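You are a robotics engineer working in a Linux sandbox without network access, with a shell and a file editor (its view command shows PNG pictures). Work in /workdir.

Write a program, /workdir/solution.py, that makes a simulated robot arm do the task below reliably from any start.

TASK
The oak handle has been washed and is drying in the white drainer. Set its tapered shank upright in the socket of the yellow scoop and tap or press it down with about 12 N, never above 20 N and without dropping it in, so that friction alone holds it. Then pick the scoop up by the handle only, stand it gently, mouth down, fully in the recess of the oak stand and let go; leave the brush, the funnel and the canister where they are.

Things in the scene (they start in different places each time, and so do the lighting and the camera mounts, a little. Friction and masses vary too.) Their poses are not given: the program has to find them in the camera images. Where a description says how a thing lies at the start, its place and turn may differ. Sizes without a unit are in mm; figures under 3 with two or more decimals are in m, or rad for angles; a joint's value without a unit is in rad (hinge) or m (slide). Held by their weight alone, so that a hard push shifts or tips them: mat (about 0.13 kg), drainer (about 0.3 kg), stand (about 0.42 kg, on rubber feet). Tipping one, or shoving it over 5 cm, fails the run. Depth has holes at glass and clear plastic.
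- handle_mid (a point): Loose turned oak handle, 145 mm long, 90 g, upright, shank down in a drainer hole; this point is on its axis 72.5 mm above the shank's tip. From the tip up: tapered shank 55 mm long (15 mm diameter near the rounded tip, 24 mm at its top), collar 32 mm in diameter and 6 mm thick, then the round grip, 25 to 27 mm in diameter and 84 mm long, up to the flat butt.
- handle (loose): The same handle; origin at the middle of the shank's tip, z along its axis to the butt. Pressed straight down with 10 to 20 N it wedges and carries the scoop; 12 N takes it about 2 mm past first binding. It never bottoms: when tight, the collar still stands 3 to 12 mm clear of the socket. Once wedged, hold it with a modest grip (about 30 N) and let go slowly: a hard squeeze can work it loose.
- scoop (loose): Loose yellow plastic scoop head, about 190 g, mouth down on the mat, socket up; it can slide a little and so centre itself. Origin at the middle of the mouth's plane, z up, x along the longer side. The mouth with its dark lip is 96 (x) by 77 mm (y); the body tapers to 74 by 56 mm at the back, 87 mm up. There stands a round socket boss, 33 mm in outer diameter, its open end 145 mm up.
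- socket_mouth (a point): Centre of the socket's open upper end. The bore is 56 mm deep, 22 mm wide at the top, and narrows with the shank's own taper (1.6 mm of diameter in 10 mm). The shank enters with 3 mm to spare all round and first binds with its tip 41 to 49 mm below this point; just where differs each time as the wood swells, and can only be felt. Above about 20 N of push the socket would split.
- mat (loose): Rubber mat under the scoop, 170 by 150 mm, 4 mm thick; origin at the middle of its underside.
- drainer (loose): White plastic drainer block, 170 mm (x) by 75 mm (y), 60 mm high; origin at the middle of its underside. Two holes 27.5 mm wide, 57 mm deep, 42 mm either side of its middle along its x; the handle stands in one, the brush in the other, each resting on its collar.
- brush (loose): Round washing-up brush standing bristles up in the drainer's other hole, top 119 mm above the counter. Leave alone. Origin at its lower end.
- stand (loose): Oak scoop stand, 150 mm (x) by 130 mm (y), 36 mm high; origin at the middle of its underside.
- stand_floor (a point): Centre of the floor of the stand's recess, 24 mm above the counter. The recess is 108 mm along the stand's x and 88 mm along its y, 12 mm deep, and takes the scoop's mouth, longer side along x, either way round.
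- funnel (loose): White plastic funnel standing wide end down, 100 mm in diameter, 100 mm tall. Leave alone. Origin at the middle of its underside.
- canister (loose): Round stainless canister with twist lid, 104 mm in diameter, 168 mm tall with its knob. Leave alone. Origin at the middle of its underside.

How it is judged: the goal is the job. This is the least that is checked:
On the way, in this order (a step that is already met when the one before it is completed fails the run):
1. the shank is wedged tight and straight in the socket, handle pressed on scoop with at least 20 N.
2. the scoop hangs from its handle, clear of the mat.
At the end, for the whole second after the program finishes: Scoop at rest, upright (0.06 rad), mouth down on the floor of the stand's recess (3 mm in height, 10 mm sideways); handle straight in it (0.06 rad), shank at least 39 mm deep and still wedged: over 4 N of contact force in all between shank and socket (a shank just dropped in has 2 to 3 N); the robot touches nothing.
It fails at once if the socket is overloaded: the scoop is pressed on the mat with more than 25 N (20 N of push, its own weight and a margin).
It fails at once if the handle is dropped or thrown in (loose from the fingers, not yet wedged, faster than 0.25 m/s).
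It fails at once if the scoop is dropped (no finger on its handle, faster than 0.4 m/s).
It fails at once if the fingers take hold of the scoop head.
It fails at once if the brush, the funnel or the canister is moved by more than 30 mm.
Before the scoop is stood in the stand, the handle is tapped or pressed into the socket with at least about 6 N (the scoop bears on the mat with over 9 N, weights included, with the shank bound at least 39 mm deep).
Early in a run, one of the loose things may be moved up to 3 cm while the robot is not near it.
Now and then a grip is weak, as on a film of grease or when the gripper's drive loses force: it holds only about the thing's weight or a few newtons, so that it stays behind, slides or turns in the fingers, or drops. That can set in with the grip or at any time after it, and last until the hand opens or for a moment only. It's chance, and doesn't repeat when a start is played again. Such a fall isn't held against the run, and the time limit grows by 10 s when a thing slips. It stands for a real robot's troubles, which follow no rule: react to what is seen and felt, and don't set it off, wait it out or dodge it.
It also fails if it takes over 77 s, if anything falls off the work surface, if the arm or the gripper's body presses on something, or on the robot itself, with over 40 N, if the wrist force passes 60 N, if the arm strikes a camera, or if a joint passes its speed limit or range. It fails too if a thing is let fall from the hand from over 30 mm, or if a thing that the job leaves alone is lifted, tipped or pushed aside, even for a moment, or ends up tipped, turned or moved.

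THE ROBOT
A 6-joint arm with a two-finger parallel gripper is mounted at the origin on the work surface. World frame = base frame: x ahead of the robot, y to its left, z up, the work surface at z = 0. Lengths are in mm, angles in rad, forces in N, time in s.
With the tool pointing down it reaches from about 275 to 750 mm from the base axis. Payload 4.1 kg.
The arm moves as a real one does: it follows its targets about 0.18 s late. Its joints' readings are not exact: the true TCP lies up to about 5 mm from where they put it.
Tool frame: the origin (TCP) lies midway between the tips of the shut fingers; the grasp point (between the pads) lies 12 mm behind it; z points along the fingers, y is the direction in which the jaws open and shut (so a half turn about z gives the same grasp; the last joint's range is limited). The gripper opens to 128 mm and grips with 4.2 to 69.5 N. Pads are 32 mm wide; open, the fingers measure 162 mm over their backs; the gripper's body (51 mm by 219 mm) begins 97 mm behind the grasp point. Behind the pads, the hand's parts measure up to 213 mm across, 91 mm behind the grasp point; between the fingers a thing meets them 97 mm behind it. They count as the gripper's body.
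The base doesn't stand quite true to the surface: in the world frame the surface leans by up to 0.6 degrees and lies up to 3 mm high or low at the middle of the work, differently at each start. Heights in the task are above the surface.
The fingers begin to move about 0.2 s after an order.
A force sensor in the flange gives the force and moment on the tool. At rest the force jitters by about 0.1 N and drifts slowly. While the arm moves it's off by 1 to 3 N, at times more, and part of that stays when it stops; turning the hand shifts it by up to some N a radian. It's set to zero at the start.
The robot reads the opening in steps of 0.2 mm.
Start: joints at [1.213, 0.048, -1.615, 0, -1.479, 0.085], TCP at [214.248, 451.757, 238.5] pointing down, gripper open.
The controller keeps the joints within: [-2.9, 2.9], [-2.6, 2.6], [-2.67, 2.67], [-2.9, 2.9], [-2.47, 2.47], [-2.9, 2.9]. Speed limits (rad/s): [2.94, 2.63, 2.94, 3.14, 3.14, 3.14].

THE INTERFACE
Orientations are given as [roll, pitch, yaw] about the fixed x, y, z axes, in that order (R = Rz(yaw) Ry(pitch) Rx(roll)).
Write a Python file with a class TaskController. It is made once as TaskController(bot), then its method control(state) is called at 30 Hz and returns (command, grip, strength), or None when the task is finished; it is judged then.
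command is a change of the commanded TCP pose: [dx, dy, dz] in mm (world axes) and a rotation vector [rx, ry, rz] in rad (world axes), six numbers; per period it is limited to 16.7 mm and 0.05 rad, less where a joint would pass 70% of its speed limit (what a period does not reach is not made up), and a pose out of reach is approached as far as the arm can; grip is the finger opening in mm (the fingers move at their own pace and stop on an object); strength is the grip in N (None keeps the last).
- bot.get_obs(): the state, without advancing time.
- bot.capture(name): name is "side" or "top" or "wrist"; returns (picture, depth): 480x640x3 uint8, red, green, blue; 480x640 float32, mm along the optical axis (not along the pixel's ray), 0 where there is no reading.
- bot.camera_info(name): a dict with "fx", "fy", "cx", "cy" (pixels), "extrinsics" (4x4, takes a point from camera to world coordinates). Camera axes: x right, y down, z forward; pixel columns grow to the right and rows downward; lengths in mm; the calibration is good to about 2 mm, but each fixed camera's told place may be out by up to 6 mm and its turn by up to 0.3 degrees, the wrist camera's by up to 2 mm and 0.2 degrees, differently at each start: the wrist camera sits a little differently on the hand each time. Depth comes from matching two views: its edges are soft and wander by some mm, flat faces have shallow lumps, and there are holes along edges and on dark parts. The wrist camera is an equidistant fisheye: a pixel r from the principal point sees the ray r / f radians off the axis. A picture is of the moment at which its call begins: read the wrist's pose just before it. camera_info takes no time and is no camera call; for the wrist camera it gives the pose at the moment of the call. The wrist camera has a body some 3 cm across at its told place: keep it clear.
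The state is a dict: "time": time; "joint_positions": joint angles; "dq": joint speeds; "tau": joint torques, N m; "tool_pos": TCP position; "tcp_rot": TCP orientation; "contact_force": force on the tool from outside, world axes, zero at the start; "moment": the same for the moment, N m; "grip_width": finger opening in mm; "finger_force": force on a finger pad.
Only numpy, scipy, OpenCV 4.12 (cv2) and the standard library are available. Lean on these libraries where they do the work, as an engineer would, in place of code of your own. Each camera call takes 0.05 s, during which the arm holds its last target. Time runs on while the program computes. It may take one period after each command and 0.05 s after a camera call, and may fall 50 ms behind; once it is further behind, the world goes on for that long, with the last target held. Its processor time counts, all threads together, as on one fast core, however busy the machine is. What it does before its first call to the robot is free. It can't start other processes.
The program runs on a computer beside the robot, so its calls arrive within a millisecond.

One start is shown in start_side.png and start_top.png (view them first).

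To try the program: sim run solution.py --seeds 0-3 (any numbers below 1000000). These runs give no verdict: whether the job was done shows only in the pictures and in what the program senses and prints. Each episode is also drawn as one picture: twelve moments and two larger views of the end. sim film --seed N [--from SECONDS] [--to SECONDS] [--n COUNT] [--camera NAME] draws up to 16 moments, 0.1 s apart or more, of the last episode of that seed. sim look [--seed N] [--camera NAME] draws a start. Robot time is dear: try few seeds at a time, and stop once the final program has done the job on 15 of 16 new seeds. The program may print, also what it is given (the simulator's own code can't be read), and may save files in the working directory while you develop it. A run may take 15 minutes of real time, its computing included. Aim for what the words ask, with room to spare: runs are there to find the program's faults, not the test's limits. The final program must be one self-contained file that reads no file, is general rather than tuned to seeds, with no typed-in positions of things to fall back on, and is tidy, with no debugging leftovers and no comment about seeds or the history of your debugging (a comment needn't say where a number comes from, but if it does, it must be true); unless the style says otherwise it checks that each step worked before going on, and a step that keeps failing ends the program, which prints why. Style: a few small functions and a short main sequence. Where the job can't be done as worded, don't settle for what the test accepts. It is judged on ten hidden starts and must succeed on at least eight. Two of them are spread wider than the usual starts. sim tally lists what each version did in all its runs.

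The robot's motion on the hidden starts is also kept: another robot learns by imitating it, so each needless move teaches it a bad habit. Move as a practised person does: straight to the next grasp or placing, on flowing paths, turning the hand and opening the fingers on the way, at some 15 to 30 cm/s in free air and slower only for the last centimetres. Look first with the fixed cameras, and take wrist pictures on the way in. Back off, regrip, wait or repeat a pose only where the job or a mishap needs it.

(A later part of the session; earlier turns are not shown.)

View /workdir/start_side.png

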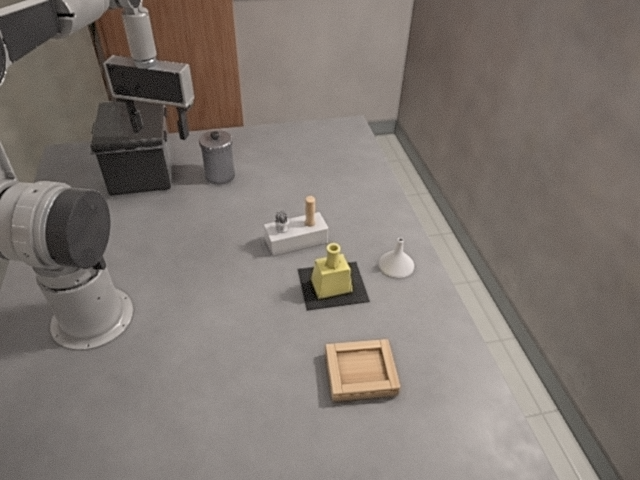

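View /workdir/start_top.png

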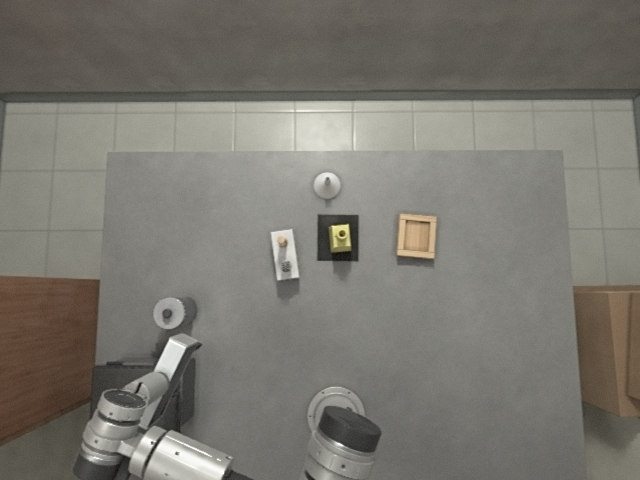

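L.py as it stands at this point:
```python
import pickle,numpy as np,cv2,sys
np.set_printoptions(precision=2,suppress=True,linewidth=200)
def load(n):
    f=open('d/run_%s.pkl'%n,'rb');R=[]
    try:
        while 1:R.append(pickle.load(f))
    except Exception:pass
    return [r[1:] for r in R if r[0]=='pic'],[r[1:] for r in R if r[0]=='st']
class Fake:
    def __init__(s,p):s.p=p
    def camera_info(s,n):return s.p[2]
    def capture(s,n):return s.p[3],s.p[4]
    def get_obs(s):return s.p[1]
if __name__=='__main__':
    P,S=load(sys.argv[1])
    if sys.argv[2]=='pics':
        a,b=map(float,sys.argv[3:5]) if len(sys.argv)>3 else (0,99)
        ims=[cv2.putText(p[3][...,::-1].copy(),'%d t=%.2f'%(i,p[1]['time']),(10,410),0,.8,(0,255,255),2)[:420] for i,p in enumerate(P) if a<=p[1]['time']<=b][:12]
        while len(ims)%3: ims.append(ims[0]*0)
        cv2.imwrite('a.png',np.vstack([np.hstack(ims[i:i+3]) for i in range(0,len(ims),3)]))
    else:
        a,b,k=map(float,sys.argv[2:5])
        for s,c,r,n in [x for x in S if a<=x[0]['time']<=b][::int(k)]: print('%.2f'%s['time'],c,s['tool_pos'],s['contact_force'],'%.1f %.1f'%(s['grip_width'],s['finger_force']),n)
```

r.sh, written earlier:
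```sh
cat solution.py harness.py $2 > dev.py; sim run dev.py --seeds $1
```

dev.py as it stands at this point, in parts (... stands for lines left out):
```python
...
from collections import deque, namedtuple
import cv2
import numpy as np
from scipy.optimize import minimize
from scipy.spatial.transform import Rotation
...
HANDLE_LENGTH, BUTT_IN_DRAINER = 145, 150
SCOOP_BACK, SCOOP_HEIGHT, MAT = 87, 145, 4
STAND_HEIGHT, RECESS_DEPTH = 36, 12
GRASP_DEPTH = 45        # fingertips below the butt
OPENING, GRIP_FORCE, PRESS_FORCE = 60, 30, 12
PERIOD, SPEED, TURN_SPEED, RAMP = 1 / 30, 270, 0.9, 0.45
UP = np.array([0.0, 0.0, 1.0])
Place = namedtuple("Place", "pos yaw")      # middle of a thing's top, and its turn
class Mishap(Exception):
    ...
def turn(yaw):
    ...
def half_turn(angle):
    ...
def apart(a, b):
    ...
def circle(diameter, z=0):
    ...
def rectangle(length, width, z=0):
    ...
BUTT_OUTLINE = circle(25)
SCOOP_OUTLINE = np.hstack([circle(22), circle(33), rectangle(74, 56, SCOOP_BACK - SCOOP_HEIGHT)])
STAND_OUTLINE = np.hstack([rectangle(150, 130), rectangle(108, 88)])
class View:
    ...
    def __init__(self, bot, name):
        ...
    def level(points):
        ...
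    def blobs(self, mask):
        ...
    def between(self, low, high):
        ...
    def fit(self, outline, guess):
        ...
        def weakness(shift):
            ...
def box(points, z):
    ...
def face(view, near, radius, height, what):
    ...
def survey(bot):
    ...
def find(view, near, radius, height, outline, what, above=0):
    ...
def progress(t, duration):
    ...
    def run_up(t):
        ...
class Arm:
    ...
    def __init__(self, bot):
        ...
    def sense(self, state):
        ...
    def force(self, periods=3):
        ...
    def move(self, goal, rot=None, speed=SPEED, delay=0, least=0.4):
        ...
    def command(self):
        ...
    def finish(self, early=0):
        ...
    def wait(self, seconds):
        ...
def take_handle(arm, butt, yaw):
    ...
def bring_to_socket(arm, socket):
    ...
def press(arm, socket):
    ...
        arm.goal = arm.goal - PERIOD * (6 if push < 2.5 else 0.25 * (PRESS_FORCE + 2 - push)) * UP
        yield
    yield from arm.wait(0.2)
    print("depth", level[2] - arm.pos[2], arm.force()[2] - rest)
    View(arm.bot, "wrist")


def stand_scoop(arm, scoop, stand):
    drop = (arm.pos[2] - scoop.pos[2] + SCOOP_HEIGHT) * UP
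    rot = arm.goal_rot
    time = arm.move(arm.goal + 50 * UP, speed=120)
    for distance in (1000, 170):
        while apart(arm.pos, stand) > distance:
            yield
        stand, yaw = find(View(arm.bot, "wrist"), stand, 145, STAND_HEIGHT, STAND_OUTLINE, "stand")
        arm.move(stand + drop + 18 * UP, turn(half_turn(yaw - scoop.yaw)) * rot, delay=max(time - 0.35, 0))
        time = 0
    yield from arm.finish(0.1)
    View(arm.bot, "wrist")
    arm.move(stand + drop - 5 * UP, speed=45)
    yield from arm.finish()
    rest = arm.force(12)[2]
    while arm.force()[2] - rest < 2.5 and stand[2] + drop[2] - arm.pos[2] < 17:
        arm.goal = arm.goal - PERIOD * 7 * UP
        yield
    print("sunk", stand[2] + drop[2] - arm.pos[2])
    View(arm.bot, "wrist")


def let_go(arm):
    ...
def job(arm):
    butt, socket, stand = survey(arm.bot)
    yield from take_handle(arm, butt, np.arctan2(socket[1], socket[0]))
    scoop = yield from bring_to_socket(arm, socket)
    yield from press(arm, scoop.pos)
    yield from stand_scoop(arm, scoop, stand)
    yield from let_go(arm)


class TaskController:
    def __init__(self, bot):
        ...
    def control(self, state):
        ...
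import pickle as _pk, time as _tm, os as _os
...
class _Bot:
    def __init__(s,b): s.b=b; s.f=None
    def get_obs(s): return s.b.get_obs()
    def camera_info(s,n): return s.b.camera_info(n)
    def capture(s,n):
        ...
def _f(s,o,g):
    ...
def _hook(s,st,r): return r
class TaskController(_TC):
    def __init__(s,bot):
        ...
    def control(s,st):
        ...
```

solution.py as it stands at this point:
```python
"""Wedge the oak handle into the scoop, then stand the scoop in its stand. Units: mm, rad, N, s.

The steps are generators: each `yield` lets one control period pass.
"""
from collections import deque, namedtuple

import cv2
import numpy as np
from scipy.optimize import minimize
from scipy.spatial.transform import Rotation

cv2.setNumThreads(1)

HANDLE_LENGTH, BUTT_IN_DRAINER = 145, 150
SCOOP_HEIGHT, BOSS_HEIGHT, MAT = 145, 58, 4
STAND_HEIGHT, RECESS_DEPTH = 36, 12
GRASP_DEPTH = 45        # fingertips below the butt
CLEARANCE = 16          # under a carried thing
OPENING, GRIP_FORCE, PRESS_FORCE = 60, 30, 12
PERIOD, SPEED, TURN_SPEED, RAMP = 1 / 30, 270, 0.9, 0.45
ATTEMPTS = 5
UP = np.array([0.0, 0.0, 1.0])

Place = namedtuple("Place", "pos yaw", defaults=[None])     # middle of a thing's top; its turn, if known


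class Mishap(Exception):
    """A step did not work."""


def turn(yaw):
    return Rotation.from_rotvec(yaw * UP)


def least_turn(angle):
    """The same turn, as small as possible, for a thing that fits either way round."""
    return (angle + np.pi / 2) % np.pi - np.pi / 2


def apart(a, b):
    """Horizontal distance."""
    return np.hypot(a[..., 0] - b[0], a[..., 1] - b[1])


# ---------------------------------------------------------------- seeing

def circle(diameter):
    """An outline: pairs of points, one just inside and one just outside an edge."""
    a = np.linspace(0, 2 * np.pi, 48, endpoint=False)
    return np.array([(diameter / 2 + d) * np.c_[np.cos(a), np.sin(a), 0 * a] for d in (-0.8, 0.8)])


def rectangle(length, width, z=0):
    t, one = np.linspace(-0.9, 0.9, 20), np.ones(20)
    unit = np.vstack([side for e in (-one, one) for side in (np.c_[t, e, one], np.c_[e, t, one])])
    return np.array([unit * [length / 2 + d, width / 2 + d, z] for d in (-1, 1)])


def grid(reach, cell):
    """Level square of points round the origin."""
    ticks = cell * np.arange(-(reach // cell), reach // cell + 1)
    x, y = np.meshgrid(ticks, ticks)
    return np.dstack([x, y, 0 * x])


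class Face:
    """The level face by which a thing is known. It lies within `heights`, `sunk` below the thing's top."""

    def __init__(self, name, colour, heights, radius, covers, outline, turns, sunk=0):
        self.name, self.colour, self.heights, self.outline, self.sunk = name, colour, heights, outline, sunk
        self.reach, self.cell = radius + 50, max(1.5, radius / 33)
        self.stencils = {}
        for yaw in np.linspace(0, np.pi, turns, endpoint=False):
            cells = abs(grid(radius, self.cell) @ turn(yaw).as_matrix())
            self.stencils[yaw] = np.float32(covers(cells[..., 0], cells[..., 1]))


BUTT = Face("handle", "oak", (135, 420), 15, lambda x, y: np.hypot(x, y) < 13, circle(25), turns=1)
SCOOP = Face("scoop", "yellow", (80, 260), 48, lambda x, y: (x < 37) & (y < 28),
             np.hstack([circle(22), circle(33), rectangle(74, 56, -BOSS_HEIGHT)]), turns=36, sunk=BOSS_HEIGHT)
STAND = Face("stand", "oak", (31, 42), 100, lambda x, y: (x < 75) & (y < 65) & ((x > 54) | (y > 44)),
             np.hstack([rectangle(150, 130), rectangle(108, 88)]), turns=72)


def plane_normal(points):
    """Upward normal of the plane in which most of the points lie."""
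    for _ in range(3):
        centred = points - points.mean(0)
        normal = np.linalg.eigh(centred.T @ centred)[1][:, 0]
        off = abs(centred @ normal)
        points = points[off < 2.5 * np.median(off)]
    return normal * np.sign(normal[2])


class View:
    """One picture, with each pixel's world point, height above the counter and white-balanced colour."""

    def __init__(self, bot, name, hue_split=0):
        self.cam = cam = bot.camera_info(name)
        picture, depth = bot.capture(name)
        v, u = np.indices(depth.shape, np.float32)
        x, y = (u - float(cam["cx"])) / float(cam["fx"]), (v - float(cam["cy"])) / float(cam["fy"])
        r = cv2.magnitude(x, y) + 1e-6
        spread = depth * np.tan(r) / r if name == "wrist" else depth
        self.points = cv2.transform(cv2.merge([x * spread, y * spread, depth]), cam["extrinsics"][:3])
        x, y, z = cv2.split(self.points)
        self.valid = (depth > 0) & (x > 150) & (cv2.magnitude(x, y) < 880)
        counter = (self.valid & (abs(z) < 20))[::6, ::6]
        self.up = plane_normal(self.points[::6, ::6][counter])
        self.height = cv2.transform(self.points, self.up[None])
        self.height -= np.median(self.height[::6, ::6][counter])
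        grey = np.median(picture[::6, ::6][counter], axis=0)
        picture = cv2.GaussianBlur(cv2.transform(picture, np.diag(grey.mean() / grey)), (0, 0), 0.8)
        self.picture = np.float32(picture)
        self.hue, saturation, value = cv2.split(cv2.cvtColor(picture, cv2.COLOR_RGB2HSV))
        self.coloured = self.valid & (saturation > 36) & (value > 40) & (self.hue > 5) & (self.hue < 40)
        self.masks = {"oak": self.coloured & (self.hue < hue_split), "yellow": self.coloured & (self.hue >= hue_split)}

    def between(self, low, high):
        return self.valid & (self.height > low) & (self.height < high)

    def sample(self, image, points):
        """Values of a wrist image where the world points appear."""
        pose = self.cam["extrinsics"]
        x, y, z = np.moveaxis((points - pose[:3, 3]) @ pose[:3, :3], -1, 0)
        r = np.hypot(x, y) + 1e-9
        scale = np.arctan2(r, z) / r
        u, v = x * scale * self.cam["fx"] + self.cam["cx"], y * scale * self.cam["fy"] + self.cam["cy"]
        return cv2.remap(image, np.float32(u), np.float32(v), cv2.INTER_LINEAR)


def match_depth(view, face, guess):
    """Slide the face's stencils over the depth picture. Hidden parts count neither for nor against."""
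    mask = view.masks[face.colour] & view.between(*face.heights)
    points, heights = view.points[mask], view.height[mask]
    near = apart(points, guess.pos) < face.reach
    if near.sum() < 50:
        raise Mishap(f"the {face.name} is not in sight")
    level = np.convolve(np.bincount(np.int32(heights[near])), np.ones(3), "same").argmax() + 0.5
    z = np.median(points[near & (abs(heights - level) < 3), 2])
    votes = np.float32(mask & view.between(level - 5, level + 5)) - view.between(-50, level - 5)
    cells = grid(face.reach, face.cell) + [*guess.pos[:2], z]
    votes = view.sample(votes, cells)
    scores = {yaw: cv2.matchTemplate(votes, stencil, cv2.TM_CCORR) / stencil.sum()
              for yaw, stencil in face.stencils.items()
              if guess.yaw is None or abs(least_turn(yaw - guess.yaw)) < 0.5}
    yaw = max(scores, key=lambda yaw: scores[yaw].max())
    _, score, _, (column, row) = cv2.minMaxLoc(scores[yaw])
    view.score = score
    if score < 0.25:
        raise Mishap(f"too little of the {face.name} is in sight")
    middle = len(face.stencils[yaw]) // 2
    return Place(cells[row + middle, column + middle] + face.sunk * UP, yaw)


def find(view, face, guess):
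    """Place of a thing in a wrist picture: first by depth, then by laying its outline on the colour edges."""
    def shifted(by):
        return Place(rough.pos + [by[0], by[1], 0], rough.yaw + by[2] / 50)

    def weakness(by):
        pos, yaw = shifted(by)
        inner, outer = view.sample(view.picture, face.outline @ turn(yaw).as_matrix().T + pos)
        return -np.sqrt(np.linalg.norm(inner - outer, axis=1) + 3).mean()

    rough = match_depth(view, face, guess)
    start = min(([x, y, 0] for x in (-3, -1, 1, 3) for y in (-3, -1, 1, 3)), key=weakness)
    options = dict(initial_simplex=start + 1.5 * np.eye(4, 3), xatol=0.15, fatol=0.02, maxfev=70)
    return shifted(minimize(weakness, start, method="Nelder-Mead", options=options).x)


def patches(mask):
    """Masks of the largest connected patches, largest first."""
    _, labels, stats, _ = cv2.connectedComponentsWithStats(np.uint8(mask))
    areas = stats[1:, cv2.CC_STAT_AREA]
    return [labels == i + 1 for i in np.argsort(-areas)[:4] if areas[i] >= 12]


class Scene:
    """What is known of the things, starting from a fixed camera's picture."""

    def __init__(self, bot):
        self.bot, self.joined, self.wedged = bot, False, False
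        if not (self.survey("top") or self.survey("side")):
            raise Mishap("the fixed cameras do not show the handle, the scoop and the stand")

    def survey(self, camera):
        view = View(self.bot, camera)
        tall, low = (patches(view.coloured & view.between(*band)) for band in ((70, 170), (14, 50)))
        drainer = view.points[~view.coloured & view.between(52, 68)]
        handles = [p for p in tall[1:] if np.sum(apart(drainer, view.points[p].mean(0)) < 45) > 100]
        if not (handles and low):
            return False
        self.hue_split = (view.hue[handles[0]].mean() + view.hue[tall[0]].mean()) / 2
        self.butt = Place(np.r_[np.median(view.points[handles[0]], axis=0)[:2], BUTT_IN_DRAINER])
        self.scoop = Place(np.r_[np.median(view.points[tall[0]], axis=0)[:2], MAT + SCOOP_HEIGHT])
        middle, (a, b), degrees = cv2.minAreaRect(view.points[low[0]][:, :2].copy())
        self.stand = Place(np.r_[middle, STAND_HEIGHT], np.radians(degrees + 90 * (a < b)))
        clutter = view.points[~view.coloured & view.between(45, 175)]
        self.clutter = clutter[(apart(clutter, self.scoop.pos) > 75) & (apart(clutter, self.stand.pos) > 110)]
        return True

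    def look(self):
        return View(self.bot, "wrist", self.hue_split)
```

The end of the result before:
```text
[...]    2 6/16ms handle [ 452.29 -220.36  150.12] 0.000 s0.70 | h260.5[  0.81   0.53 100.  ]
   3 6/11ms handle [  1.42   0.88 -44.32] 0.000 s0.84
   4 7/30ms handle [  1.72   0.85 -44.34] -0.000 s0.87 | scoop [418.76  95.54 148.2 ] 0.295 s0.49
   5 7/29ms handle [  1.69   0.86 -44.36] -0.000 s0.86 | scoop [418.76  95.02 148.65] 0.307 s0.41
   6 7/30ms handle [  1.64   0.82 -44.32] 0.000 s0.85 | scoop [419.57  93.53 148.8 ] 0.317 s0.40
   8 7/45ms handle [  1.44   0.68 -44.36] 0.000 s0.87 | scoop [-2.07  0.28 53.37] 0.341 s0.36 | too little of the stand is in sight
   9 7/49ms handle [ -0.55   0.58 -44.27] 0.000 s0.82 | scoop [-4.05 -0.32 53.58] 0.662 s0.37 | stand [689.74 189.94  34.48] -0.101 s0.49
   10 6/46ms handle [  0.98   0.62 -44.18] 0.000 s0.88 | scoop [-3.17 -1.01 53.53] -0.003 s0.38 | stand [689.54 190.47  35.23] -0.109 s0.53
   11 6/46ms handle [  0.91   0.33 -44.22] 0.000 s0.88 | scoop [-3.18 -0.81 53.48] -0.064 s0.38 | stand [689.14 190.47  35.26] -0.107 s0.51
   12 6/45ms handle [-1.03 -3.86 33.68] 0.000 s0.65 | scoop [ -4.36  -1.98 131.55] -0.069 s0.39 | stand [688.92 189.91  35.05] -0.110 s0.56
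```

```bash
cd /workdir; cat > t3.py <<'E'
from L import *
import glob,copy
from solution import *
D=[]
for f in sorted(glob.glob('d/run_*')):
    n=f[6:-4];P,S=load(n); sc=Scene(Fake(P[0]))
    if len(P)>11: D.append([(View(Fake(p),'wrist',sc.hue_split),p[1]['tool_pos'],Rotation.from_euler('xyz',p[1]['tcp_rot']),p[1]['tcp_rot'][2]) for p in P[3:12]])
def ev(face,sl,name):
    A=np.array([[np.r_[R.inv().apply((r:=find(v,face,Place(t))).pos-t)[:2],least_turn(r.yaw-y)*100*(len(face.stencils)>1)] for v,t,R,y in d[sl]] for d in D])
    print(name,'jitter',A.std(1).mean(0),'x',A.mean(1)[:,0],'y',A.mean(1)[:,1])
for d in (24,25,26,26.5,27,28):
    f=copy.copy(BUTT);f.outline=circle(d);ev(f,np.s_[:],d)
for a,b in((74,56),(75,57),(76,58),(77,59)):
    f=copy.copy(SCOOP);f.outline=rectangle(a,b,-58);ev(f,np.s_[5:],(a,b))
for a,b,z in((96,77,-145),(94,75,-141),(92,73,-139)):
    f=copy.copy(SCOOP);f.outline=np.hstack([rectangle(74,56,-58),rectangle(a,b,z)]);ev(f,np.s_[5:],(a,b,z))
rows=[]
for d in D[:6]:
    v,t,R,y=d[6];r=find(v,SCOOP,Place(t));b=find(v,BUTT,Place(t))
    a=v.sample(v.picture,grid(60,.4)@turn(y).as_matrix().T+[*t[:2],r.pos[2]-58]);c=v.sample(v.picture,grid(24,.16)@turn(y).as_matrix().T+[*t[:2],b.pos[2]])
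    v,t,R,y=d[1];e=v.sample(v.picture,grid(30,.2)@turn(y).as_matrix().T+t-[0,0,45])
    rows.append(np.vstack([cv2.resize(x,(300,300)) for x in(a,c,e)]))
cv2.imwrite('a.png',np.hstack(rows)[...,::-1].astype('u1'))
E
OPENBLAS_NUM_THREADS=1 python3 t3.py
```

View /workdir/a.png

```text
24 jitter [0.57 0.19 0.  ] x [ 0.67  0.12 -0.09  0.21  0.23  1.27  1.41] y [0.75 1.77 1.   1.18 1.89 1.98 0.85]
25 jitter [0.51 0.18 0.  ] x [ 1.12  0.02  0.24  0.54 -0.25  1.26  1.19] y [0.65 1.61 0.93 1.15 1.72 1.85 0.7 ]
26 jitter [0.62 0.24 0.  ] x [ 1.03  0.62 -0.04  0.41 -0.12  1.29  1.11] y [0.56 1.18 0.82 0.84 1.73 1.68 0.56]
26.5 jitter [0.72 0.56 0.  ] x [ 0.87  0.78 -0.27  0.69  0.42  1.44  1.5 ] y [0.46 1.03 0.65 0.53 1.66 1.67 0.42]
27 jitter [0.69 0.61 0.  ] x [ 1.65  0.74 -0.64  1.16  1.06  1.45  1.56] y [-0.27  0.51  0.25  0.4   2.41  1.45  0.38]
28 jitter [0.48 0.72 0.  ] x [2.11 1.29 1.38 1.56 1.68 1.69 1.48] y [-0.43  0.37 -0.66 -0.45  2.81  0.23 -0.28]
(74, 56) jitter [0.82 0.99 0.76] x [-1.31 -2.51 -4.85 -1.88 -1.2  -2.65 -3.3 ] y [-1.63  0.1   0.51 -0.12  1.36 -0.86 -0.48]
(75, 57) jitter [2.77 1.17 1.2 ] x [-2.14 -1.87 -3.44  2.23  0.06 -3.11 -3.87] y [-1.62  0.4   0.98 -1.2   1.82 -0.95 -0.79]
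(76, 58) jitter [1.19 0.96 0.9 ] x [-2.29 -4.79 -5.97 -1.98  4.7  -3.64 -4.36] y [-1.43  0.17  0.67 -0.56 -0.31 -1.7  -1.55]
(77, 59) jitter [3.15 1.52 0.99] x [-2.67 -2.39 -6.66 -2.69  5.58 -4.2  -0.55] y [-1.49 -1.32  0.3  -1.15 -1.02 -1.87 -2.52]
(96, 77, -145) jitter [0.56 0.57 0.69] x [-1.2  -4.61 -5.68 -1.93 -2.88 -2.85 -4.14] y [ 0.85 -0.05  0.24 -0.22  0.26  1.07 -0.12]
(94, 75, -141) jitter [0.4  0.61 0.45] x [-0.98 -3.81 -4.96 -0.96 -1.79 -2.22 -3.27] y [ 0.6   0.2   0.75 -0.35  0.19  0.69 -0.32]
(92, 73, -139) jitter [0.5  0.34 0.36] x [ 0.51 -2.84 -4.2   0.86 -0.98 -1.24 -2.43] y [ 0.23 -0.01  0.74 -0.23 -0.57 -0.03 -0.42]
```

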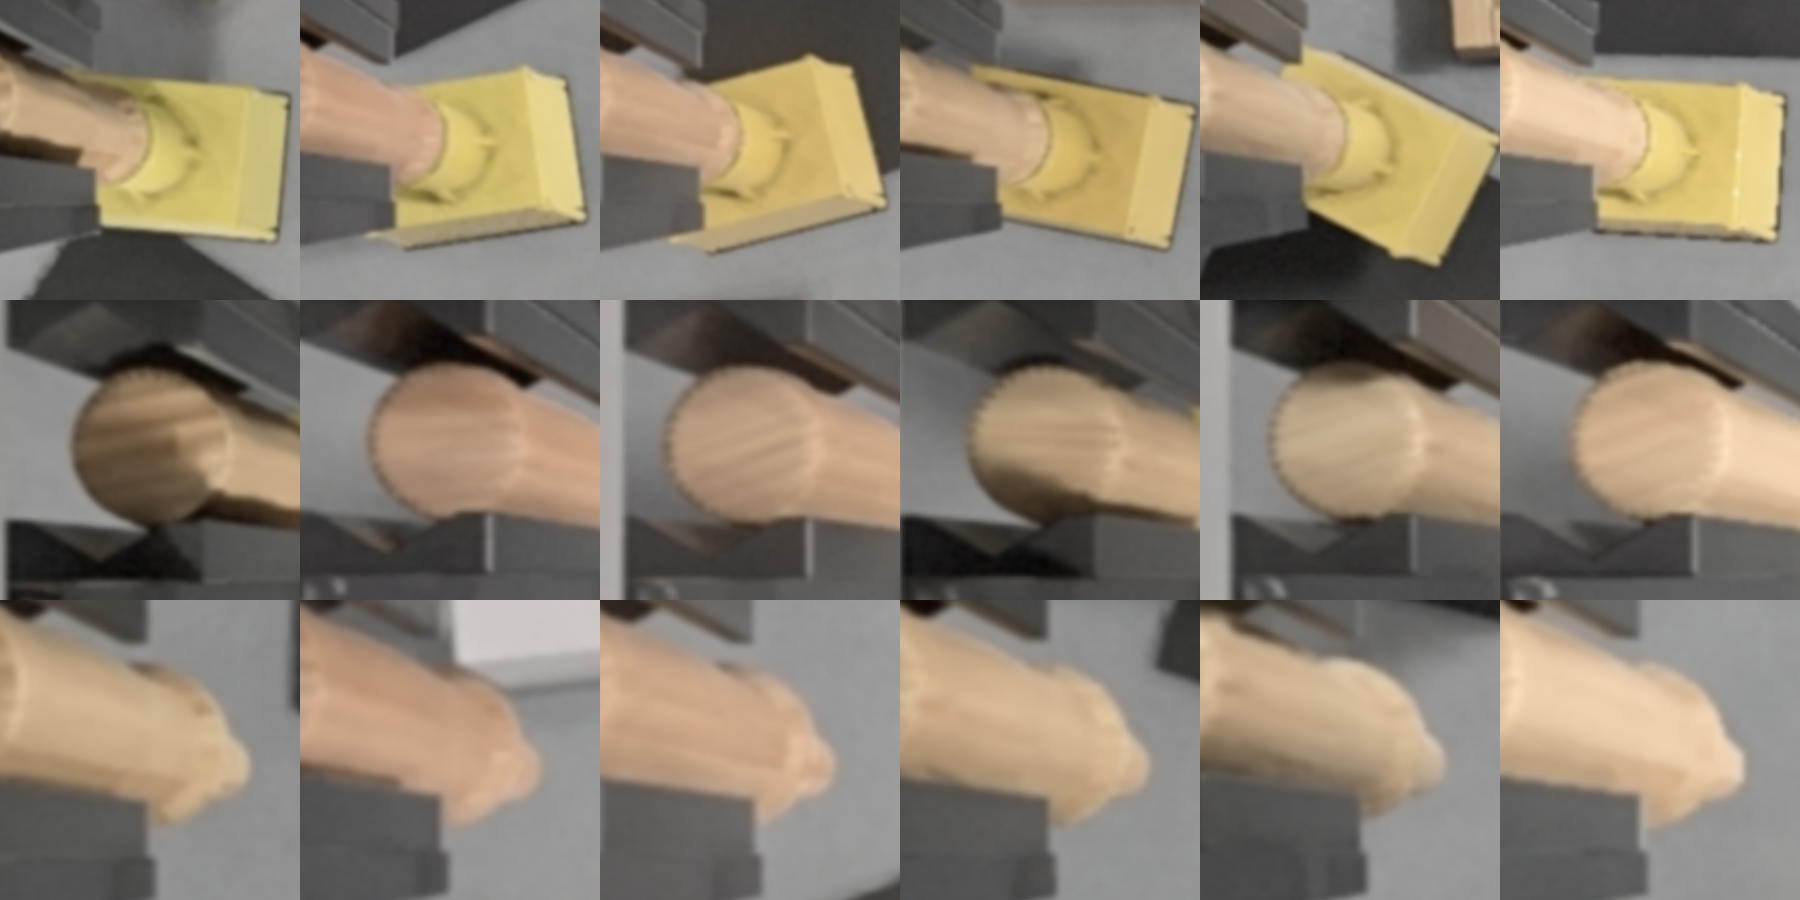

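```bash
cd /workdir; python3 - <<'E'
s=open('solution.py').read()
a=s.index('BUTT = Face');b=s.index('STAND = Face')
s=s[:a]+'''def scoop_face(*more_edges):
    return Face("scoop", "yellow", (80, 260), 48, lambda x, y: (x < 37) & (y < 28) & (np.hypot(x, y) > 17),
                np.hstack([rectangle(74, 56, -BOSS_HEIGHT), *more_edges]), turns=36, sunk=BOSS_HEIGHT)


EMPTY_SCOOP, HAFTED_SCOOP = scoop_face(circle(22), circle(33)), scoop_face(rectangle(92, 73, 6 - SCOOP_HEIGHT))
BUTT = Face("handle", "oak", (135, 420), 15, lambda x, y: np.hypot(x, y) < 13, circle(24.5), turns=1)
'''+s[b:]
s=s.replace("    view.score = score\n","")
s+='''
    def headroom(self, start, end):
        """Height that clears whatever stands beside the straight way between two places."""
        beside = [p[2] + 40 for at in np.linspace(start, end, 20) for p in self.clutter[apart(self.clutter, at) < 75]]
        return max(beside) if len(beside) > 10 else 0


# ---------------------------------------------------------------- moving

def progress(t, duration):
    """Share of a stroke done at time t: smooth start, steady speed, smooth stop."""
    def run_up(t):
        u = min(max(t / ramp, 0), 1)
        return ramp * (u ** 3 - u ** 4 / 2) + max(t - ramp, 0)

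    ramp = min(RAMP, duration / 2)
    return (run_up(t) - run_up(t - duration + ramp)) / (duration - ramp)


class Arm:
    """Moves the hand by smooth strokes, which add up to one flowing path where they overlap."""

    def __init__(self, bot):
        self.bot, self.strokes, self.forces = bot, [], deque(maxlen=10)
        self.sense(bot.get_obs())
        self.goal, self.goal_rot = self.sent, self.sent_rot = self.pos, self.rot
        self.opening, self.holding = OPENING, False

    def sense(self, state):
        self.time, self.width, self.squeeze = state["time"], state["grip_width"], state["finger_force"]
        self.pos, self.rot = np.array(state["tool_pos"]), Rotation.from_euler("xyz", state["tcp_rot"])
        self.forces.append(state["contact_force"][2])

    def force(self, periods=10):
        """Upward force on the hand, averaged over the last periods."""
        return np.mean(list(self.forces)[-periods:])

    def command(self):
        now = self.bot.get_obs()["time"] + PERIOD
        self.strokes = [s for s in self.strokes if now < s[0] + s[1]]
        pos, rot = self.goal, self.goal_rot
        for start, duration, shift, spin in reversed(self.strokes):
            left = 1 - progress(now - start, duration)
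            pos, rot = pos - left * shift, Rotation.from_rotvec(-left * spin) * rot
        step = np.r_[pos - self.sent, (rot * self.sent_rot.inv()).as_rotvec()]
        step /= max(1, np.linalg.norm(step[:3]) / 12, np.linalg.norm(step[3:]) / 0.04)
        self.sent, self.sent_rot = self.sent + step[:3], Rotation.from_rotvec(step[3:]) * self.sent_rot
        return step, self.opening, GRIP_FORCE

    def move(self, goal, rot=None, speed=SPEED, delay=0):
        """Add a stroke from the last goal to a new one."""
        rot = self.goal_rot if rot is None else rot
        shift, spin = goal - self.goal, (rot * self.goal_rot.inv()).as_rotvec()
        steady = max(np.linalg.norm(shift) / speed, np.linalg.norm(spin) / TURN_SPEED)
        start = self.bot.get_obs()["time"] + max(delay, 0)
        self.strokes.append((start, steady + min(RAMP, steady + 0.25), shift, spin))
        self.goal, self.goal_rot = goal, rot

    def halt(self):
        self.strokes, self.goal, self.goal_rot = [], self.sent, self.sent_rot

    def time_left(self):
        return max([start + duration - self.time for start, duration, _, _ in self.strokes], default=0)

    def wait(self, seconds):
        end = self.time + seconds
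        while self.time < end:
            yield

    def finish(self, early=0):
        yield from self.wait(self.time_left() - early)

    def lower(self, legs, limit):
        """Go straight down through (height, speed) legs. True if stopped by an upward force over the limit."""
        speed = 0
        for height, wanted in legs:
            while self.goal[2] > height:
                if self.force(2) > limit:
                    self.goal = self.goal + speed * LAG * UP
                    return True
                speed += np.clip(wanted - speed, -20, 20)
                self.goal = self.goal - speed * PERIOD * UP
                yield
        return False


def home_in(arm, scene, aim, distance):
    """Correct the approach from wrist pictures, starting `distance` away, until two in a row agree.

    aim(view) gives the hand's goal and its turn.
    """
    while apart(arm.pos, arm.goal) > distance and arm.time_left():
        yield
    last, trouble = None, "the wrist pictures disagree"
    for _ in range(7):
        try:
            goal, rot = aim(scene.look())
        except Mishap as mishap:
            trouble = str(mishap)
        else:
            arm.move(goal, rot)
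            if last is not None and np.linalg.norm(goal - last) < 3.5:
                return
            last = goal
        yield from arm.wait(0.35)
    raise Mishap(trouble)


def straighten(lean, up):
    """Turn that sets a held thing upright, if it has clearly turned in the fingers."""
    rot = Rotation.align_vectors([up], [lean])[0]
    return rot if rot.magnitude() > 0.04 else Rotation.identity()


def close_hand(arm):
    arm.opening = 0
    deadline = arm.time + 1
    while arm.squeeze < 2 and arm.time < deadline:
        arm.rest = arm.force()
        yield
    yield from arm.wait(0.1)
    if not 22 < arm.width < 29:
        yield from open_hand(arm)
        raise Mishap("the fingers did not close on the handle's grip")
    arm.holding = True


def open_hand(arm):
    arm.holding = False
    for opening in arm.width + np.linspace(-1, 4, 12):
        arm.opening = opening
        yield
    arm.opening = OPENING
    yield from arm.wait(0.2)


# ---------------------------------------------------------------- the job

def take_handle(arm, scene):
    """Grip the upright handle from above, with the hand square to the counter."""
    def aim(view):
        scene.butt = find(view, BUTT, scene.butt)
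        return scene.butt.pos + hover, Rotation.align_vectors([view.up], [UP])[0] * down

    hover = min(35, arm.goal[2] - scene.butt.pos[2]) * UP
    yaw = arm.rot.as_euler("xyz")[2] if scene.joined else np.arctan2(scene.scoop.pos[1], scene.scoop.pos[0])
    down = Rotation.from_euler("xyz", [np.pi, 0, yaw])
    arm.move(scene.butt.pos + hover, down)
    yield from home_in(arm, scene, aim, 150)
    yield from arm.finish(early=0.25)
    arm.move(scene.butt.pos + arm.goal_rot.apply([0, 0, GRASP_DEPTH]), speed=170)
    yield from arm.finish(early=0.05)
    yield from close_hand(arm)
    scene.wedged = False


def insert_shank(arm, scene):
    """Draw the handle out, carry it over the socket and lower it to just short of binding."""
    def aim(view):
        scene.scoop = find(view, EMPTY_SCOOP, scene.scoop)
        length = HANDLE_LENGTH - (find(view, BUTT, Place(arm.pos)).pos - arm.pos)[2]
        return scene.scoop.pos + CLEARANCE * UP - arm.goal_rot.apply([0, 0, length]), None

    top = scene.butt.pos[2] + HANDLE_LENGTH - GRASP_DEPTH + CLEARANCE
    arm.move(np.r_[arm.goal[:2], top])
    yield from arm.finish(early=0.38)
    arm.move(np.r_[scene.scoop.pos[:2], top])
    yield from home_in(arm, scene, aim, 150)
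    yield from arm.finish(early=-0.1)
    mouth, arm.rest = arm.goal[2] - CLEARANCE, arm.force()
    blocked = yield from arm.lower([(mouth + 3, 50), (mouth - 6, 11)], arm.rest + 4)
    arm.rest = min(arm.force(), arm.rest + 1)
    if blocked or (yield from arm.lower([(mouth - 35, 60)], arm.rest + 6)):
        arm.move(np.r_[arm.goal[:2], top])
        yield from arm.finish()
        raise Mishap("the shank caught on the socket")
    scene.joined = True


def press_home(arm, scene):
    """Feel for the binding, then press, ever more slowly, up to the wanted force."""
    lowest = arm.goal[2] - 22
    while (push := arm.force(3) - arm.rest) < PRESS_FORCE - 0.7:
        if push > 2:
            lowest = max(lowest, arm.goal[2] - 6)
        if arm.goal[2] < lowest:
            yield from open_hand(arm)
            raise Mishap("the handle slid in the fingers while being pressed")
        arm.goal = arm.goal - PERIOD * np.interp(push, [1.5, 4, PRESS_FORCE], [7, 3, 0.9]) * UP
        yield
    yield from arm.wait(0.1)
    scene.wedged = True


def lift_scoop(arm, scene):
    """Lift by the handle, and see that the scoop comes along before leaving."""
    start, slack = arm.goal, 7
    top = max(scene.stand.pos[2] + CLEARANCE, scene.headroom(start, scene.stand.pos))
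    arm.move(start + max(top - scene.ground, 30) * UP, speed=140)
    yield from arm.wait(0.4)
    view = scene.look()
    try:
        slid = arm.pos[2] + GRASP_DEPTH - find(view, BUTT, Place(arm.pos)).pos[2]
    except Mishap:
        slid = 0
    if slid > slack:
        arm.halt()
        yield from arm.lower([(start[2] + slid, 40)], arm.rest + 4)
        yield from open_hand(arm)
        raise Mishap("the handle slid in the fingers while being lifted")
    yield from arm.finish(early=0.35)


def stand_scoop(arm, scene):
    """Carry the scoop over the recess, turning it on the way, and lower it until the floor is felt."""
    def aim(view):
        scene.stand = find(view, STAND, scene.stand)
        butt, scoop = (find(view, face, Place(arm.pos)) for face in (BUTT, HAFTED_SCOOP))
        back = scoop.pos - BOSS_HEIGHT * UP
        spin = Rotation.from_rotvec(least_turn(scene.stand.yaw - scoop.yaw) * view.up) * straighten(butt.pos - back, view.up)
        return scene.stand.pos + (CLEARANCE + SCOOP_HEIGHT - BOSS_HEIGHT) * UP + spin.apply(arm.pos - back), spin * arm.rot

    arm.move(np.r_[scene.stand.pos[:2], arm.goal[2]], turn(least_turn(scene.stand.yaw - scene.scoop.yaw)) * arm.goal_rot)
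    yield from home_in(arm, scene, aim, 190)
    yield from arm.finish(early=-0.1)
    rim, hanging = arm.goal[2] - CLEARANCE, arm.force()
    floor = rim - RECESS_DEPTH
    touched = yield from arm.lower([(rim + 3, 50), (floor + 3, 18), (floor - 8, 4)], hanging + 2.8)
    print("sunk", rim - arm.pos[2], touched)
    if not touched or arm.pos[2] > floor + 6:
        arm.move(np.r_[arm.goal[:2], rim + CLEARANCE])
        yield from arm.finish()
        raise Mishap("the scoop did not come down on the floor of the recess")


def let_go(arm, scene):
    """Open slowly, rise clear of the handle and look at the result."""
    yield from open_hand(arm)
    arm.move(arm.goal + (GRASP_DEPTH + 35) * UP, speed=200)
    yield from arm.finish()
    view = scene.look()
    butt, scoop, stand = (find(view, face, Place(arm.pos, yaw)).pos for face, yaw in
                          ((BUTT, None), (HAFTED_SCOOP, None), (STAND, scene.stand.yaw)))
    print("END off", (scoop - stand)[:2], "height", scoop[2] - SCOOP_HEIGHT - stand[2] + RECESS_DEPTH, "depth", HANDLE_LENGTH - (butt - scoop)[2], "butt", (butt - scoop)[:2])


def job(arm):
    scene = Scene(arm.bot)
    scene.ground = MAT
    yield from take_handle(arm, scene)
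    yield from insert_shank(arm, scene)
    yield from press_home(arm, scene)
    yield from lift_scoop(arm, scene)
    yield from stand_scoop(arm, scene)
    yield from let_go(arm, scene)


class TaskController:
    def __init__(self, bot):
        self.arm = Arm(bot)
        self.steps = job(self.arm)

    def control(self, state):
        self.arm.sense(state)
        try:
            next(self.steps)
        except StopIteration:
            return None
        except Mishap as mishap:
            print("Giving up:", mishap)
            return None
        return self.arm.command()
'''
s=s.replace("PERIOD, SPEED, TURN_SPEED, RAMP = 1 / 30, 270, 0.9, 0.45","PERIOD, LAG = 1 / 30, 0.18\nSPEED, TURN_SPEED, RAMP = 270, 0.9, 0.45")
open('solution.py','w').write(s)
h=open('harness.py').read()
a=h.index('_fit=View');b=h.index('def _hook')
h=h[:a]+'''_find=find
def find(v,f,g):
    try: r=_find(v,f,g)
    except Mishap as m: print('  t=%.2f'%_B.get_obs()['time'],m); raise
    _pk.dump(('fit',_B.get_obs()['time'],f.name,r.pos,least_turn(r.yaw)),_B.f); return r
'''+h[b:]
open('harness.py','w').write(h)
E
cat > S.py <<'E'
from L import *
import re,itertools
txt=open('out.txt').read()
for blk in re.split(r'(?=^seed \d+:)',txt,flags=re.M)[1:]:
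    print('\n'.join(l for l in blk.splitlines() if 'drawn' not in l and 'printed' not in l).replace('peaks (forces smoothed over 0.04 s; joint_speed as a share of its limit):',''))
    P,S=load(re.search(r'run_(\d+)',blk)[1]);o=[]
    F=np.array([x[0]['contact_force'] for x in S]);i=0
    for k,g in itertools.groupby(S,lambda x:[n for n in x[3].split('/')+[''] if n!='attempt'][0]):
        g=list(g);j=i+len(g);t=g[-1][0]['time']
        if k=='press_home': b=np.median(F[max(0,i-40):i-10],0);o.append('press %.1f peak %.1f lat %s'%(t,(F[i:j+8,2]-b[2]).max(),(F[j-3:j].mean(0)-b)[:2].round(1)))
        elif k=='stand_scoop': o.append('stand %.1f peak %.1f'%(t,(F[j-5:j+15,2]-np.median(F[j-30:j-5,2])).max()))
        else: o.append('%s %.1f'%(k[:6],t))
        i=j
    ff=np.array([(x[0]['time'],x[0]['finger_force']) for x in S if x[2] and x[2][1]==0 and x[0]['grip_width']<27]).reshape(-1,2);w=ff[ff[:,1]<28]
    print('    ',' | '.join(o),'pics',len(P),('WEAK %.1f-%.1f %.1f'%(w[0,0],w[-1,0],np.median(w[:,1]))) if len(w)>3 else '')
E
echo 'cat solution.py harness.py $2 > dev.py; sim run dev.py --seeds $1 > out.txt; python3 S.py' > r.sh; sh r.sh 1,4,6,8 || cat out.txt
```

```text
seed 1: ran (16.85 s)
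   {'wrist_N': 11.31, 'joint_speed': 0.4}
    d/run_68536.pkl
    sunk 11.440204314672513 True
    END off [0.57 0.37] height 0.030246734619140625 depth 48.30711364746094 butt [2.9  1.86]
     take_h 3.6 | insert 7.6 | press 10.4 peak 13.3 lat [-1.7 -2.4] | lift_s 10.8 | stand 14.0 peak 3.2 | let_go 15.5 |  15.5 pics 9 
seed 4: ran (18.55 s)
   {'wrist_N': 11.74, 'joint_speed': 0.42}
    d/run_57240.pkl
    sunk 11.624516358191897 True
    END off [1.63 0.17] height 0.056819915771484375 depth 48.26173400878906 butt [2.7  1.83]
     take_h 5.1 | insert 9.2 | press 11.9 peak 13.1 lat [0.2 2.3] | lift_s 12.3 | stand 15.7 peak 6.1 | let_go 17.2 |  17.2 pics 9 
seed 6: ran (18.68 s)
   {'wrist_N': 10.67, 'joint_speed': 0.32}
    d/run_51007.pkl
    sunk 10.506970058642565 True
    END off [1.61 1.  ] height 0.42888641357421875 depth 47.033409118652344 butt [2.44 1.05]
     take_h 5.0 | insert 8.7 | press 11.2 peak 12.0 lat [-1.1 -0.3] | lift_s 11.6 | stand 15.8 peak 6.9 | let_go 17.3 |  17.3 pics 9 
seed 8: ran (17.42 s)
   {'wrist_N': 13.49, 'joint_speed': 0.49}
    d/run_77416.pkl
    sunk 10.531721120697625 True
    END off [2.85 0.24] height 0.3524169921875 depth 47.186126708984375 butt [2.01 1.84]
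4 run
     take_h 4.4 | insert 8.4 | press 11.0 peak 14.0 lat [-3.2 -0.9] | lift_s 11.4 | stand 14.6 peak 4.6 | let_go 16.0 |  16.1 pics 9
```

```bash
cd /workdir; cat > t4.py <<'E'
from L import *
import glob
Q=[];X=[]
for f in glob.glob('d/run_*'):
    P,S=load(f[6:-4]);Q+=[s[0]['joint_positions'] for s in S];X+=[s[0]['tool_pos'] for s in S]
Q=np.array(Q);X=np.array(X);r=X[:,0]*np.cos(Q[:,0])+X[:,1]*np.sin(Q[:,0])
print(Q.min(0),Q.max(0))
a=Q[:,1];b=a-Q[:,2];c=b-Q[:,4];o=np.ones(len(a))
A=np.vstack([np.c_[np.sin(a),np.sin(b),np.sin(c),0*o],np.c_[np.cos(a),np.cos(b),np.cos(c),o]]);w,res=np.linalg.lstsq(A,np.r_[r,X[:,2]])[:2];print(w,np.sqrt(res/len(A)))
for i in np.argsort(X[:,2])[:200:25]:print(r[i],X[i,2],Q[i])
P,S=load(77416)
print(np.array([[s[0]['time'],np.linalg.norm(s[2][0][:3])*30,np.linalg.norm(s[2][0][3:])*30,abs(s[0]['dq']).max()] for s in S[:-1]])[::5].T)
E
python3 t4.py
```

View /workdir/pics/film_21_8.png

```text
[-0.57 -0.36 -2.03 -0.01 -1.81 -0.74] [ 1.21  0.76 -0.57  0.01 -1.2   0.95]
[364.28 482.68 396.85 315.85] [0.12]
604.208538123298 101.32283430598432 [-0.5   0.41 -1.48  0.   -1.25 -0.52]
522.4776296759436 104.58493039974704 [ 0.54  0.19 -1.74 -0.   -1.2   0.53]
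568.9119434815218 104.90694269924083 [ 0.53  0.31 -1.6  -0.   -1.23  0.63]
665.8848096619331 106.28093763308344 [ 0.34  0.58 -1.23 -0.   -1.34  0.55]
501.51343111074516 106.45443205575214 [-0.37  0.14 -1.79 -0.01 -1.21 -0.59]
477.6399526757535 106.80886125054876 [ 0.56  0.07 -1.87  0.   -1.2   0.64]
639.5479568391536 108.26921652410452 [-0.53  0.51 -1.33 -0.01 -1.31 -0.32]
704.9808903254573 108.91895765349204 [-0.5   0.7  -1.06 -0.01 -1.39 -0.47]
[[  0.     0.22   0.38   0.55   0.72   0.88   1.05   1.22   1.38   1.55   1.72   1.88   2.05   2.22   2.38   2.6    2.77   2.98   3.15   3.32   3.48   3.65   3.82   3.98   4.15   4.32   4.48   4.65
    4.82   4.98   5.15   5.32   5.48   5.65   5.82   5.98   6.2    6.37   6.58   6.75   6.92   7.08   7.25   7.42   7.58   7.75   7.92   8.08   8.25   8.42   8.58   8.75   8.92   9.08   9.25   9.42
    9.58   9.75   9.92  10.08  10.25  10.42  10.58  10.75  10.92  11.08  11.25  11.42  11.63  11.8   11.97  12.13  12.35  12.52  12.73  12.9   13.07  13.23  13.4   13.57  13.73  13.9   14.07  14.23
   14.4   14.57  14.73  14.9   15.07  15.23  15.4   15.57  15.73  15.9 ]
 [  1.43  98.19 235.47 269.73 270.54 269.73 269.73 270.54 269.73 269.73 270.54 269.73 269.73 270.54 269.73 360.   253.11  56.79  63.44 148.73 164.66  91.8   11.41   0.     0.     0.    24.53 157.19
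  265.98 269.73 198.24 166.89 265.2  269.73 270.54 269.73 360.   223.09  51.59   0.09  40.    50.    11.    11.    11.    11.    40.    60.    60.     7.     7.     7.     7.     7.     7.     7.
    7.     6.8    4.4    2.58   2.41   2.53   1.93   1.4    0.    13.9   83.58 289.44  82.22 212.58 270.54 269.73 360.   360.   133.08   9.48  20.    50.    18.    18.    18.    18.     4.     4.
    4.     4.     0.     0.     0.     7.41  96.79 183.29 148.71  44.01]
 [  0.     0.12   0.3    0.34   0.34   0.34   0.34   0.34   0.34   0.34   0.34   0.34   0.34   0.34   0.34   0.45   0.3    0.07   0.     0.     0.     0.     0.     0.     0.     0.     0.     0.
    0.     0.     0.     0.     0.     0.     0.     0.     0.     0.     0.     0.     0.     0.     0.     0.     0.     0.     0.     0.     0.     0.     0.     0.     0.     0.     0.     0.
    0.     0.     0.     0.     0.     0.     0.     0.     0.     0.     0.     0.     0.1    0.31   0.39   0.39   0.46   0.37   0.16   0.01   0.     0.     0.     0.     0.     0.     0.     0.
    0.     0.     0.     0.     0.     0.     0.     0.     0.     0.  ]
 [  0.     0.01   0.19   0.44   0.47   0.5    0.56   0.62   0.68   0.73   0.75   0.75   0.74   0.7    0.64   0.53   0.54   0.44   0.15   0.13   0.28   0.32   0.2    0.05   0.01   0.     0.     0.08
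    0.31   0.5    0.54   0.4    0.27   0.49   0.56   0.59   0.57   0.68   0.42   0.18   0.03   0.07   0.11   0.04   0.03   0.03   0.02   0.08   0.12   0.13   0.06   0.02   0.02   0.02   0.02   0.02
    0.01   0.01   0.01   0.01   0.01   0.     0.01   0.     0.     0.     0.02   0.19   0.25   0.26   0.54   0.75   0.7    1.09   1.11   0.96   0.14   0.09   0.12   0.07   0.05   0.05   0.04   0.02
    0.01   0.01   0.01   0.     0.     0.     0.03   0.23   0.5    0.53]]
```

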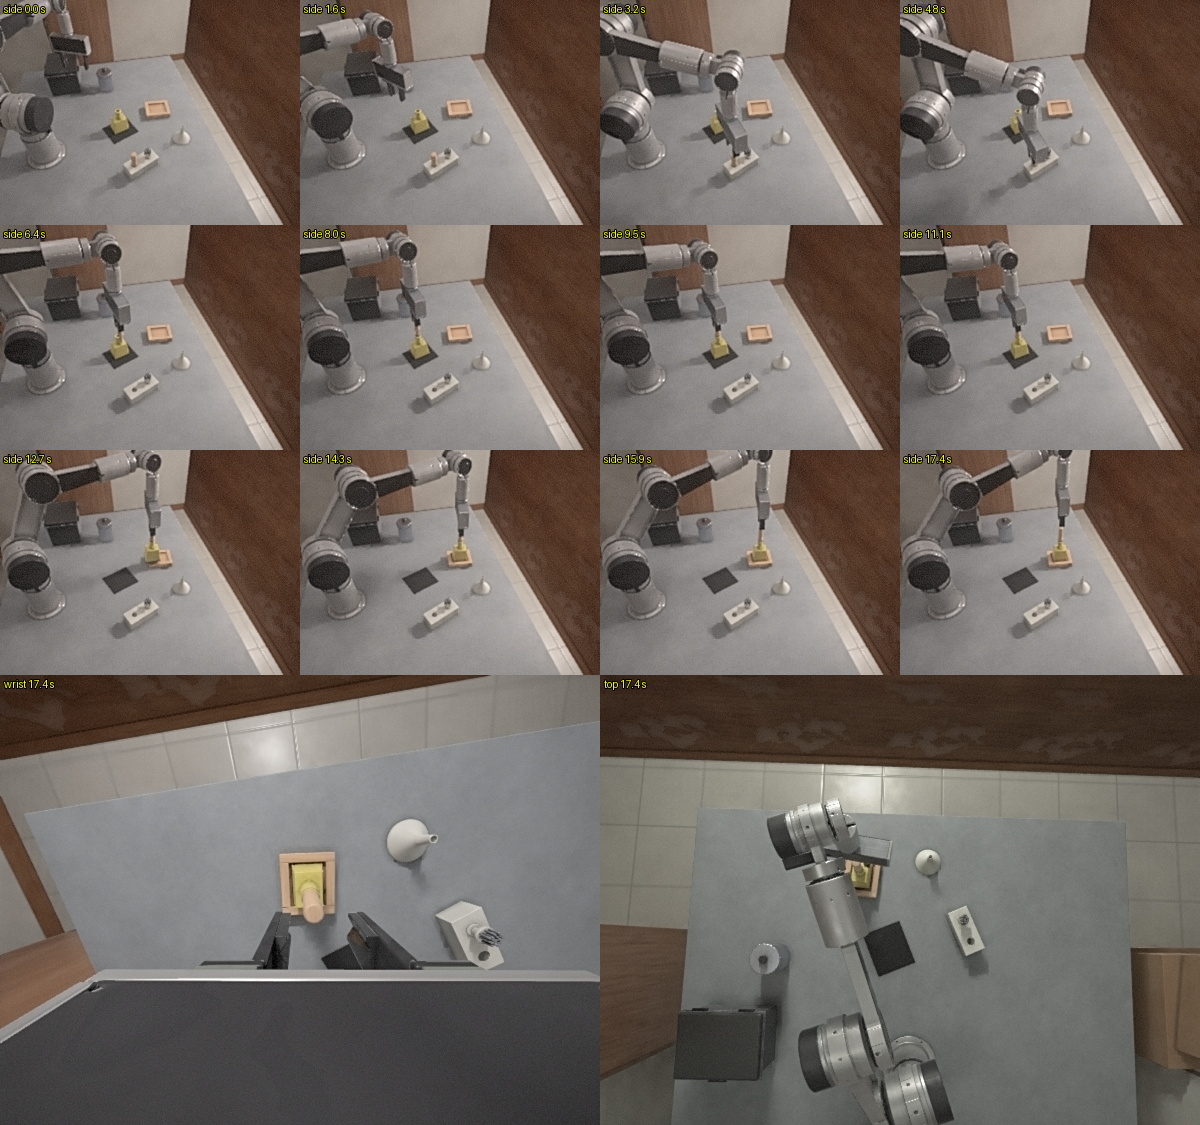

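```bash
cd /workdir; cat > t5.py <<'E'
from L import *
import glob,time
from solution import *
from scipy.optimize import least_squares
def fit_handle(points,butt,axis):
    def gaps(p):
        axis=p[3:]/np.linalg.norm(p[3:]);along=(points-p[:3])@axis
        out=np.linalg.norm(np.cross(points-p[:3],axis),axis=1)-np.interp(along,[0,82,85,89,92,145],[13,13,16,16,12,7.5])
        return np.r_[np.max([out,-along,along-145],axis=0),.3*(p[:3]-butt),10*(p[3:]@p[3:]-1)]
    points=points[::len(points)//200+1]
    p=least_squares(gaps,np.r_[butt,axis],loss='cauchy',x_scale=[1,1,1,.02,.02,.02],max_nfev=20).x
    return p[:3],p[3:]/np.linalg.norm(p[3:])
for f in sorted(glob.glob('d/run_*')):
    P,S=load(f[6:-4]); sc=Scene(Fake(P[0]))
    for p in (P[4:7] if len(P)>9 else P[3:5]):
        v=View(Fake(p),'wrist',sc.hue_split);t=p[1]['tool_pos'];R=Rotation.from_euler('xyz',p[1]['tcp_rot'])
        b=find(v,BUTT,Place(t)).pos;t0=time.process_time();b2,a=fit_handle(v.points[v.masks['oak']&(v.height>140)],b,-UP)
        print(f,R.inv().apply(b-t),R.inv().apply(b2-t),R.inv().apply(a)*100,round(time.process_time()-t0,3))
E
OPENBLAS_NUM_THREADS=1 python3 t5.py
```

```text
d/run_46420.pkl [  1.81   1.15 -44.69] [ -0.42   0.21 -44.82] [  0.16   0.39 100.  ] 0.007
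d/run_46420.pkl [ -0.48   0.66 -44.67] [ -0.5    1.11 -44.82] [ 0.63 -1.58 99.99] 0.01
d/run_46420.pkl [  1.36   0.46 -44.63] [ -0.69   0.25 -44.77] [  0.39  -0.17 100.  ] 0.01
d/run_49025.pkl [ -1.03   1.53 -42.94] [ -1.25   1.3  -43.01] [-1.36 -1.96 99.97] 0.01
d/run_49025.pkl [  0.87   1.69 -42.91] [ -1.27   1.89 -43.01] [-0.37 -2.02 99.98] 0.01
d/run_49025.pkl [  0.74   1.59 -42.95] [ -1.44   1.52 -43.16] [-0.41 -1.48 99.99] 0.007
d/run_51007.pkl [  0.14   1.77 -45.03] [  0.02   0.92 -45.27] [ -0.39  -0.21 100.  ] 0.005
d/run_51007.pkl [  0.08   1.79 -45.03] [  0.2    1.24 -45.25] [ -0.17  -0.42 100.  ] 0.006
d/run_57240.pkl [  0.65   0.64 -43.73] [ -0.97   2.   -43.74] [ 0.02 -1.66 99.99] 0.009
d/run_57240.pkl [  1.1    1.03 -43.76] [ -0.86   2.11 -43.85] [-0.39 -2.59 99.97] 0.008
d/run_63613.pkl [  0.98   1.36 -43.38] [ -1.18   0.85 -43.66] [  0.7   -0.18 100.  ] 0.005
d/run_63613.pkl [  0.92   1.35 -43.42] [ -1.52   0.53 -43.7 ] [ 1.22 -0.35 99.99] 0.006
d/run_63613.pkl [  0.75   1.22 -43.42] [ -1.28   1.53 -43.57] [ 1.06 -2.45 99.96] 0.005
d/run_66943.pkl [ -0.79   1.54 -44.45] [ -1.09   1.72 -44.59] [ 0.22 -1.7  99.99] 0.006
d/run_66943.pkl [ -0.81   1.58 -44.35] [ -1.03   1.05 -44.53] [ 0.19  1.02 99.99] 0.005
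d/run_66943.pkl [ -0.75   1.53 -44.41] [ -1.04   1.46 -44.49] [  0.3    0.13 100.  ] 0.004
d/run_68536.pkl [ -0.12  -0.2  -43.75] [ -0.33   0.16 -44.04] [  0.02  -0.66 100.  ] 0.006
d/run_68536.pkl [ -0.03  -0.27 -43.81] [ -0.34   1.27 -43.83] [-0.11 -2.29 99.97] 0.01
d/run_74387.pkl [  1.24   1.97 -44.89] [ -0.75   1.98 -44.99] [ 0.06 -1.91 99.98] 0.006
d/run_74387.pkl [  1.27   1.97 -44.84] [ -0.98   2.24 -45.14] [ 0.22 -1.84 99.98] 0.005
d/run_74387.pkl [  1.26   1.88 -44.85] [ -0.99   2.4  -45.03] [-0.01 -2.9  99.96] 0.006
d/run_77416.pkl [  2.49   0.8  -44.36] [  0.33   0.91 -44.53] [-0.73 -2.36 99.97] 0.005
d/run_77416.pkl [  2.44   0.8  -44.33] [  0.24   0.5  -44.51] [ -0.08   0.07 100.  ] 0.006
```

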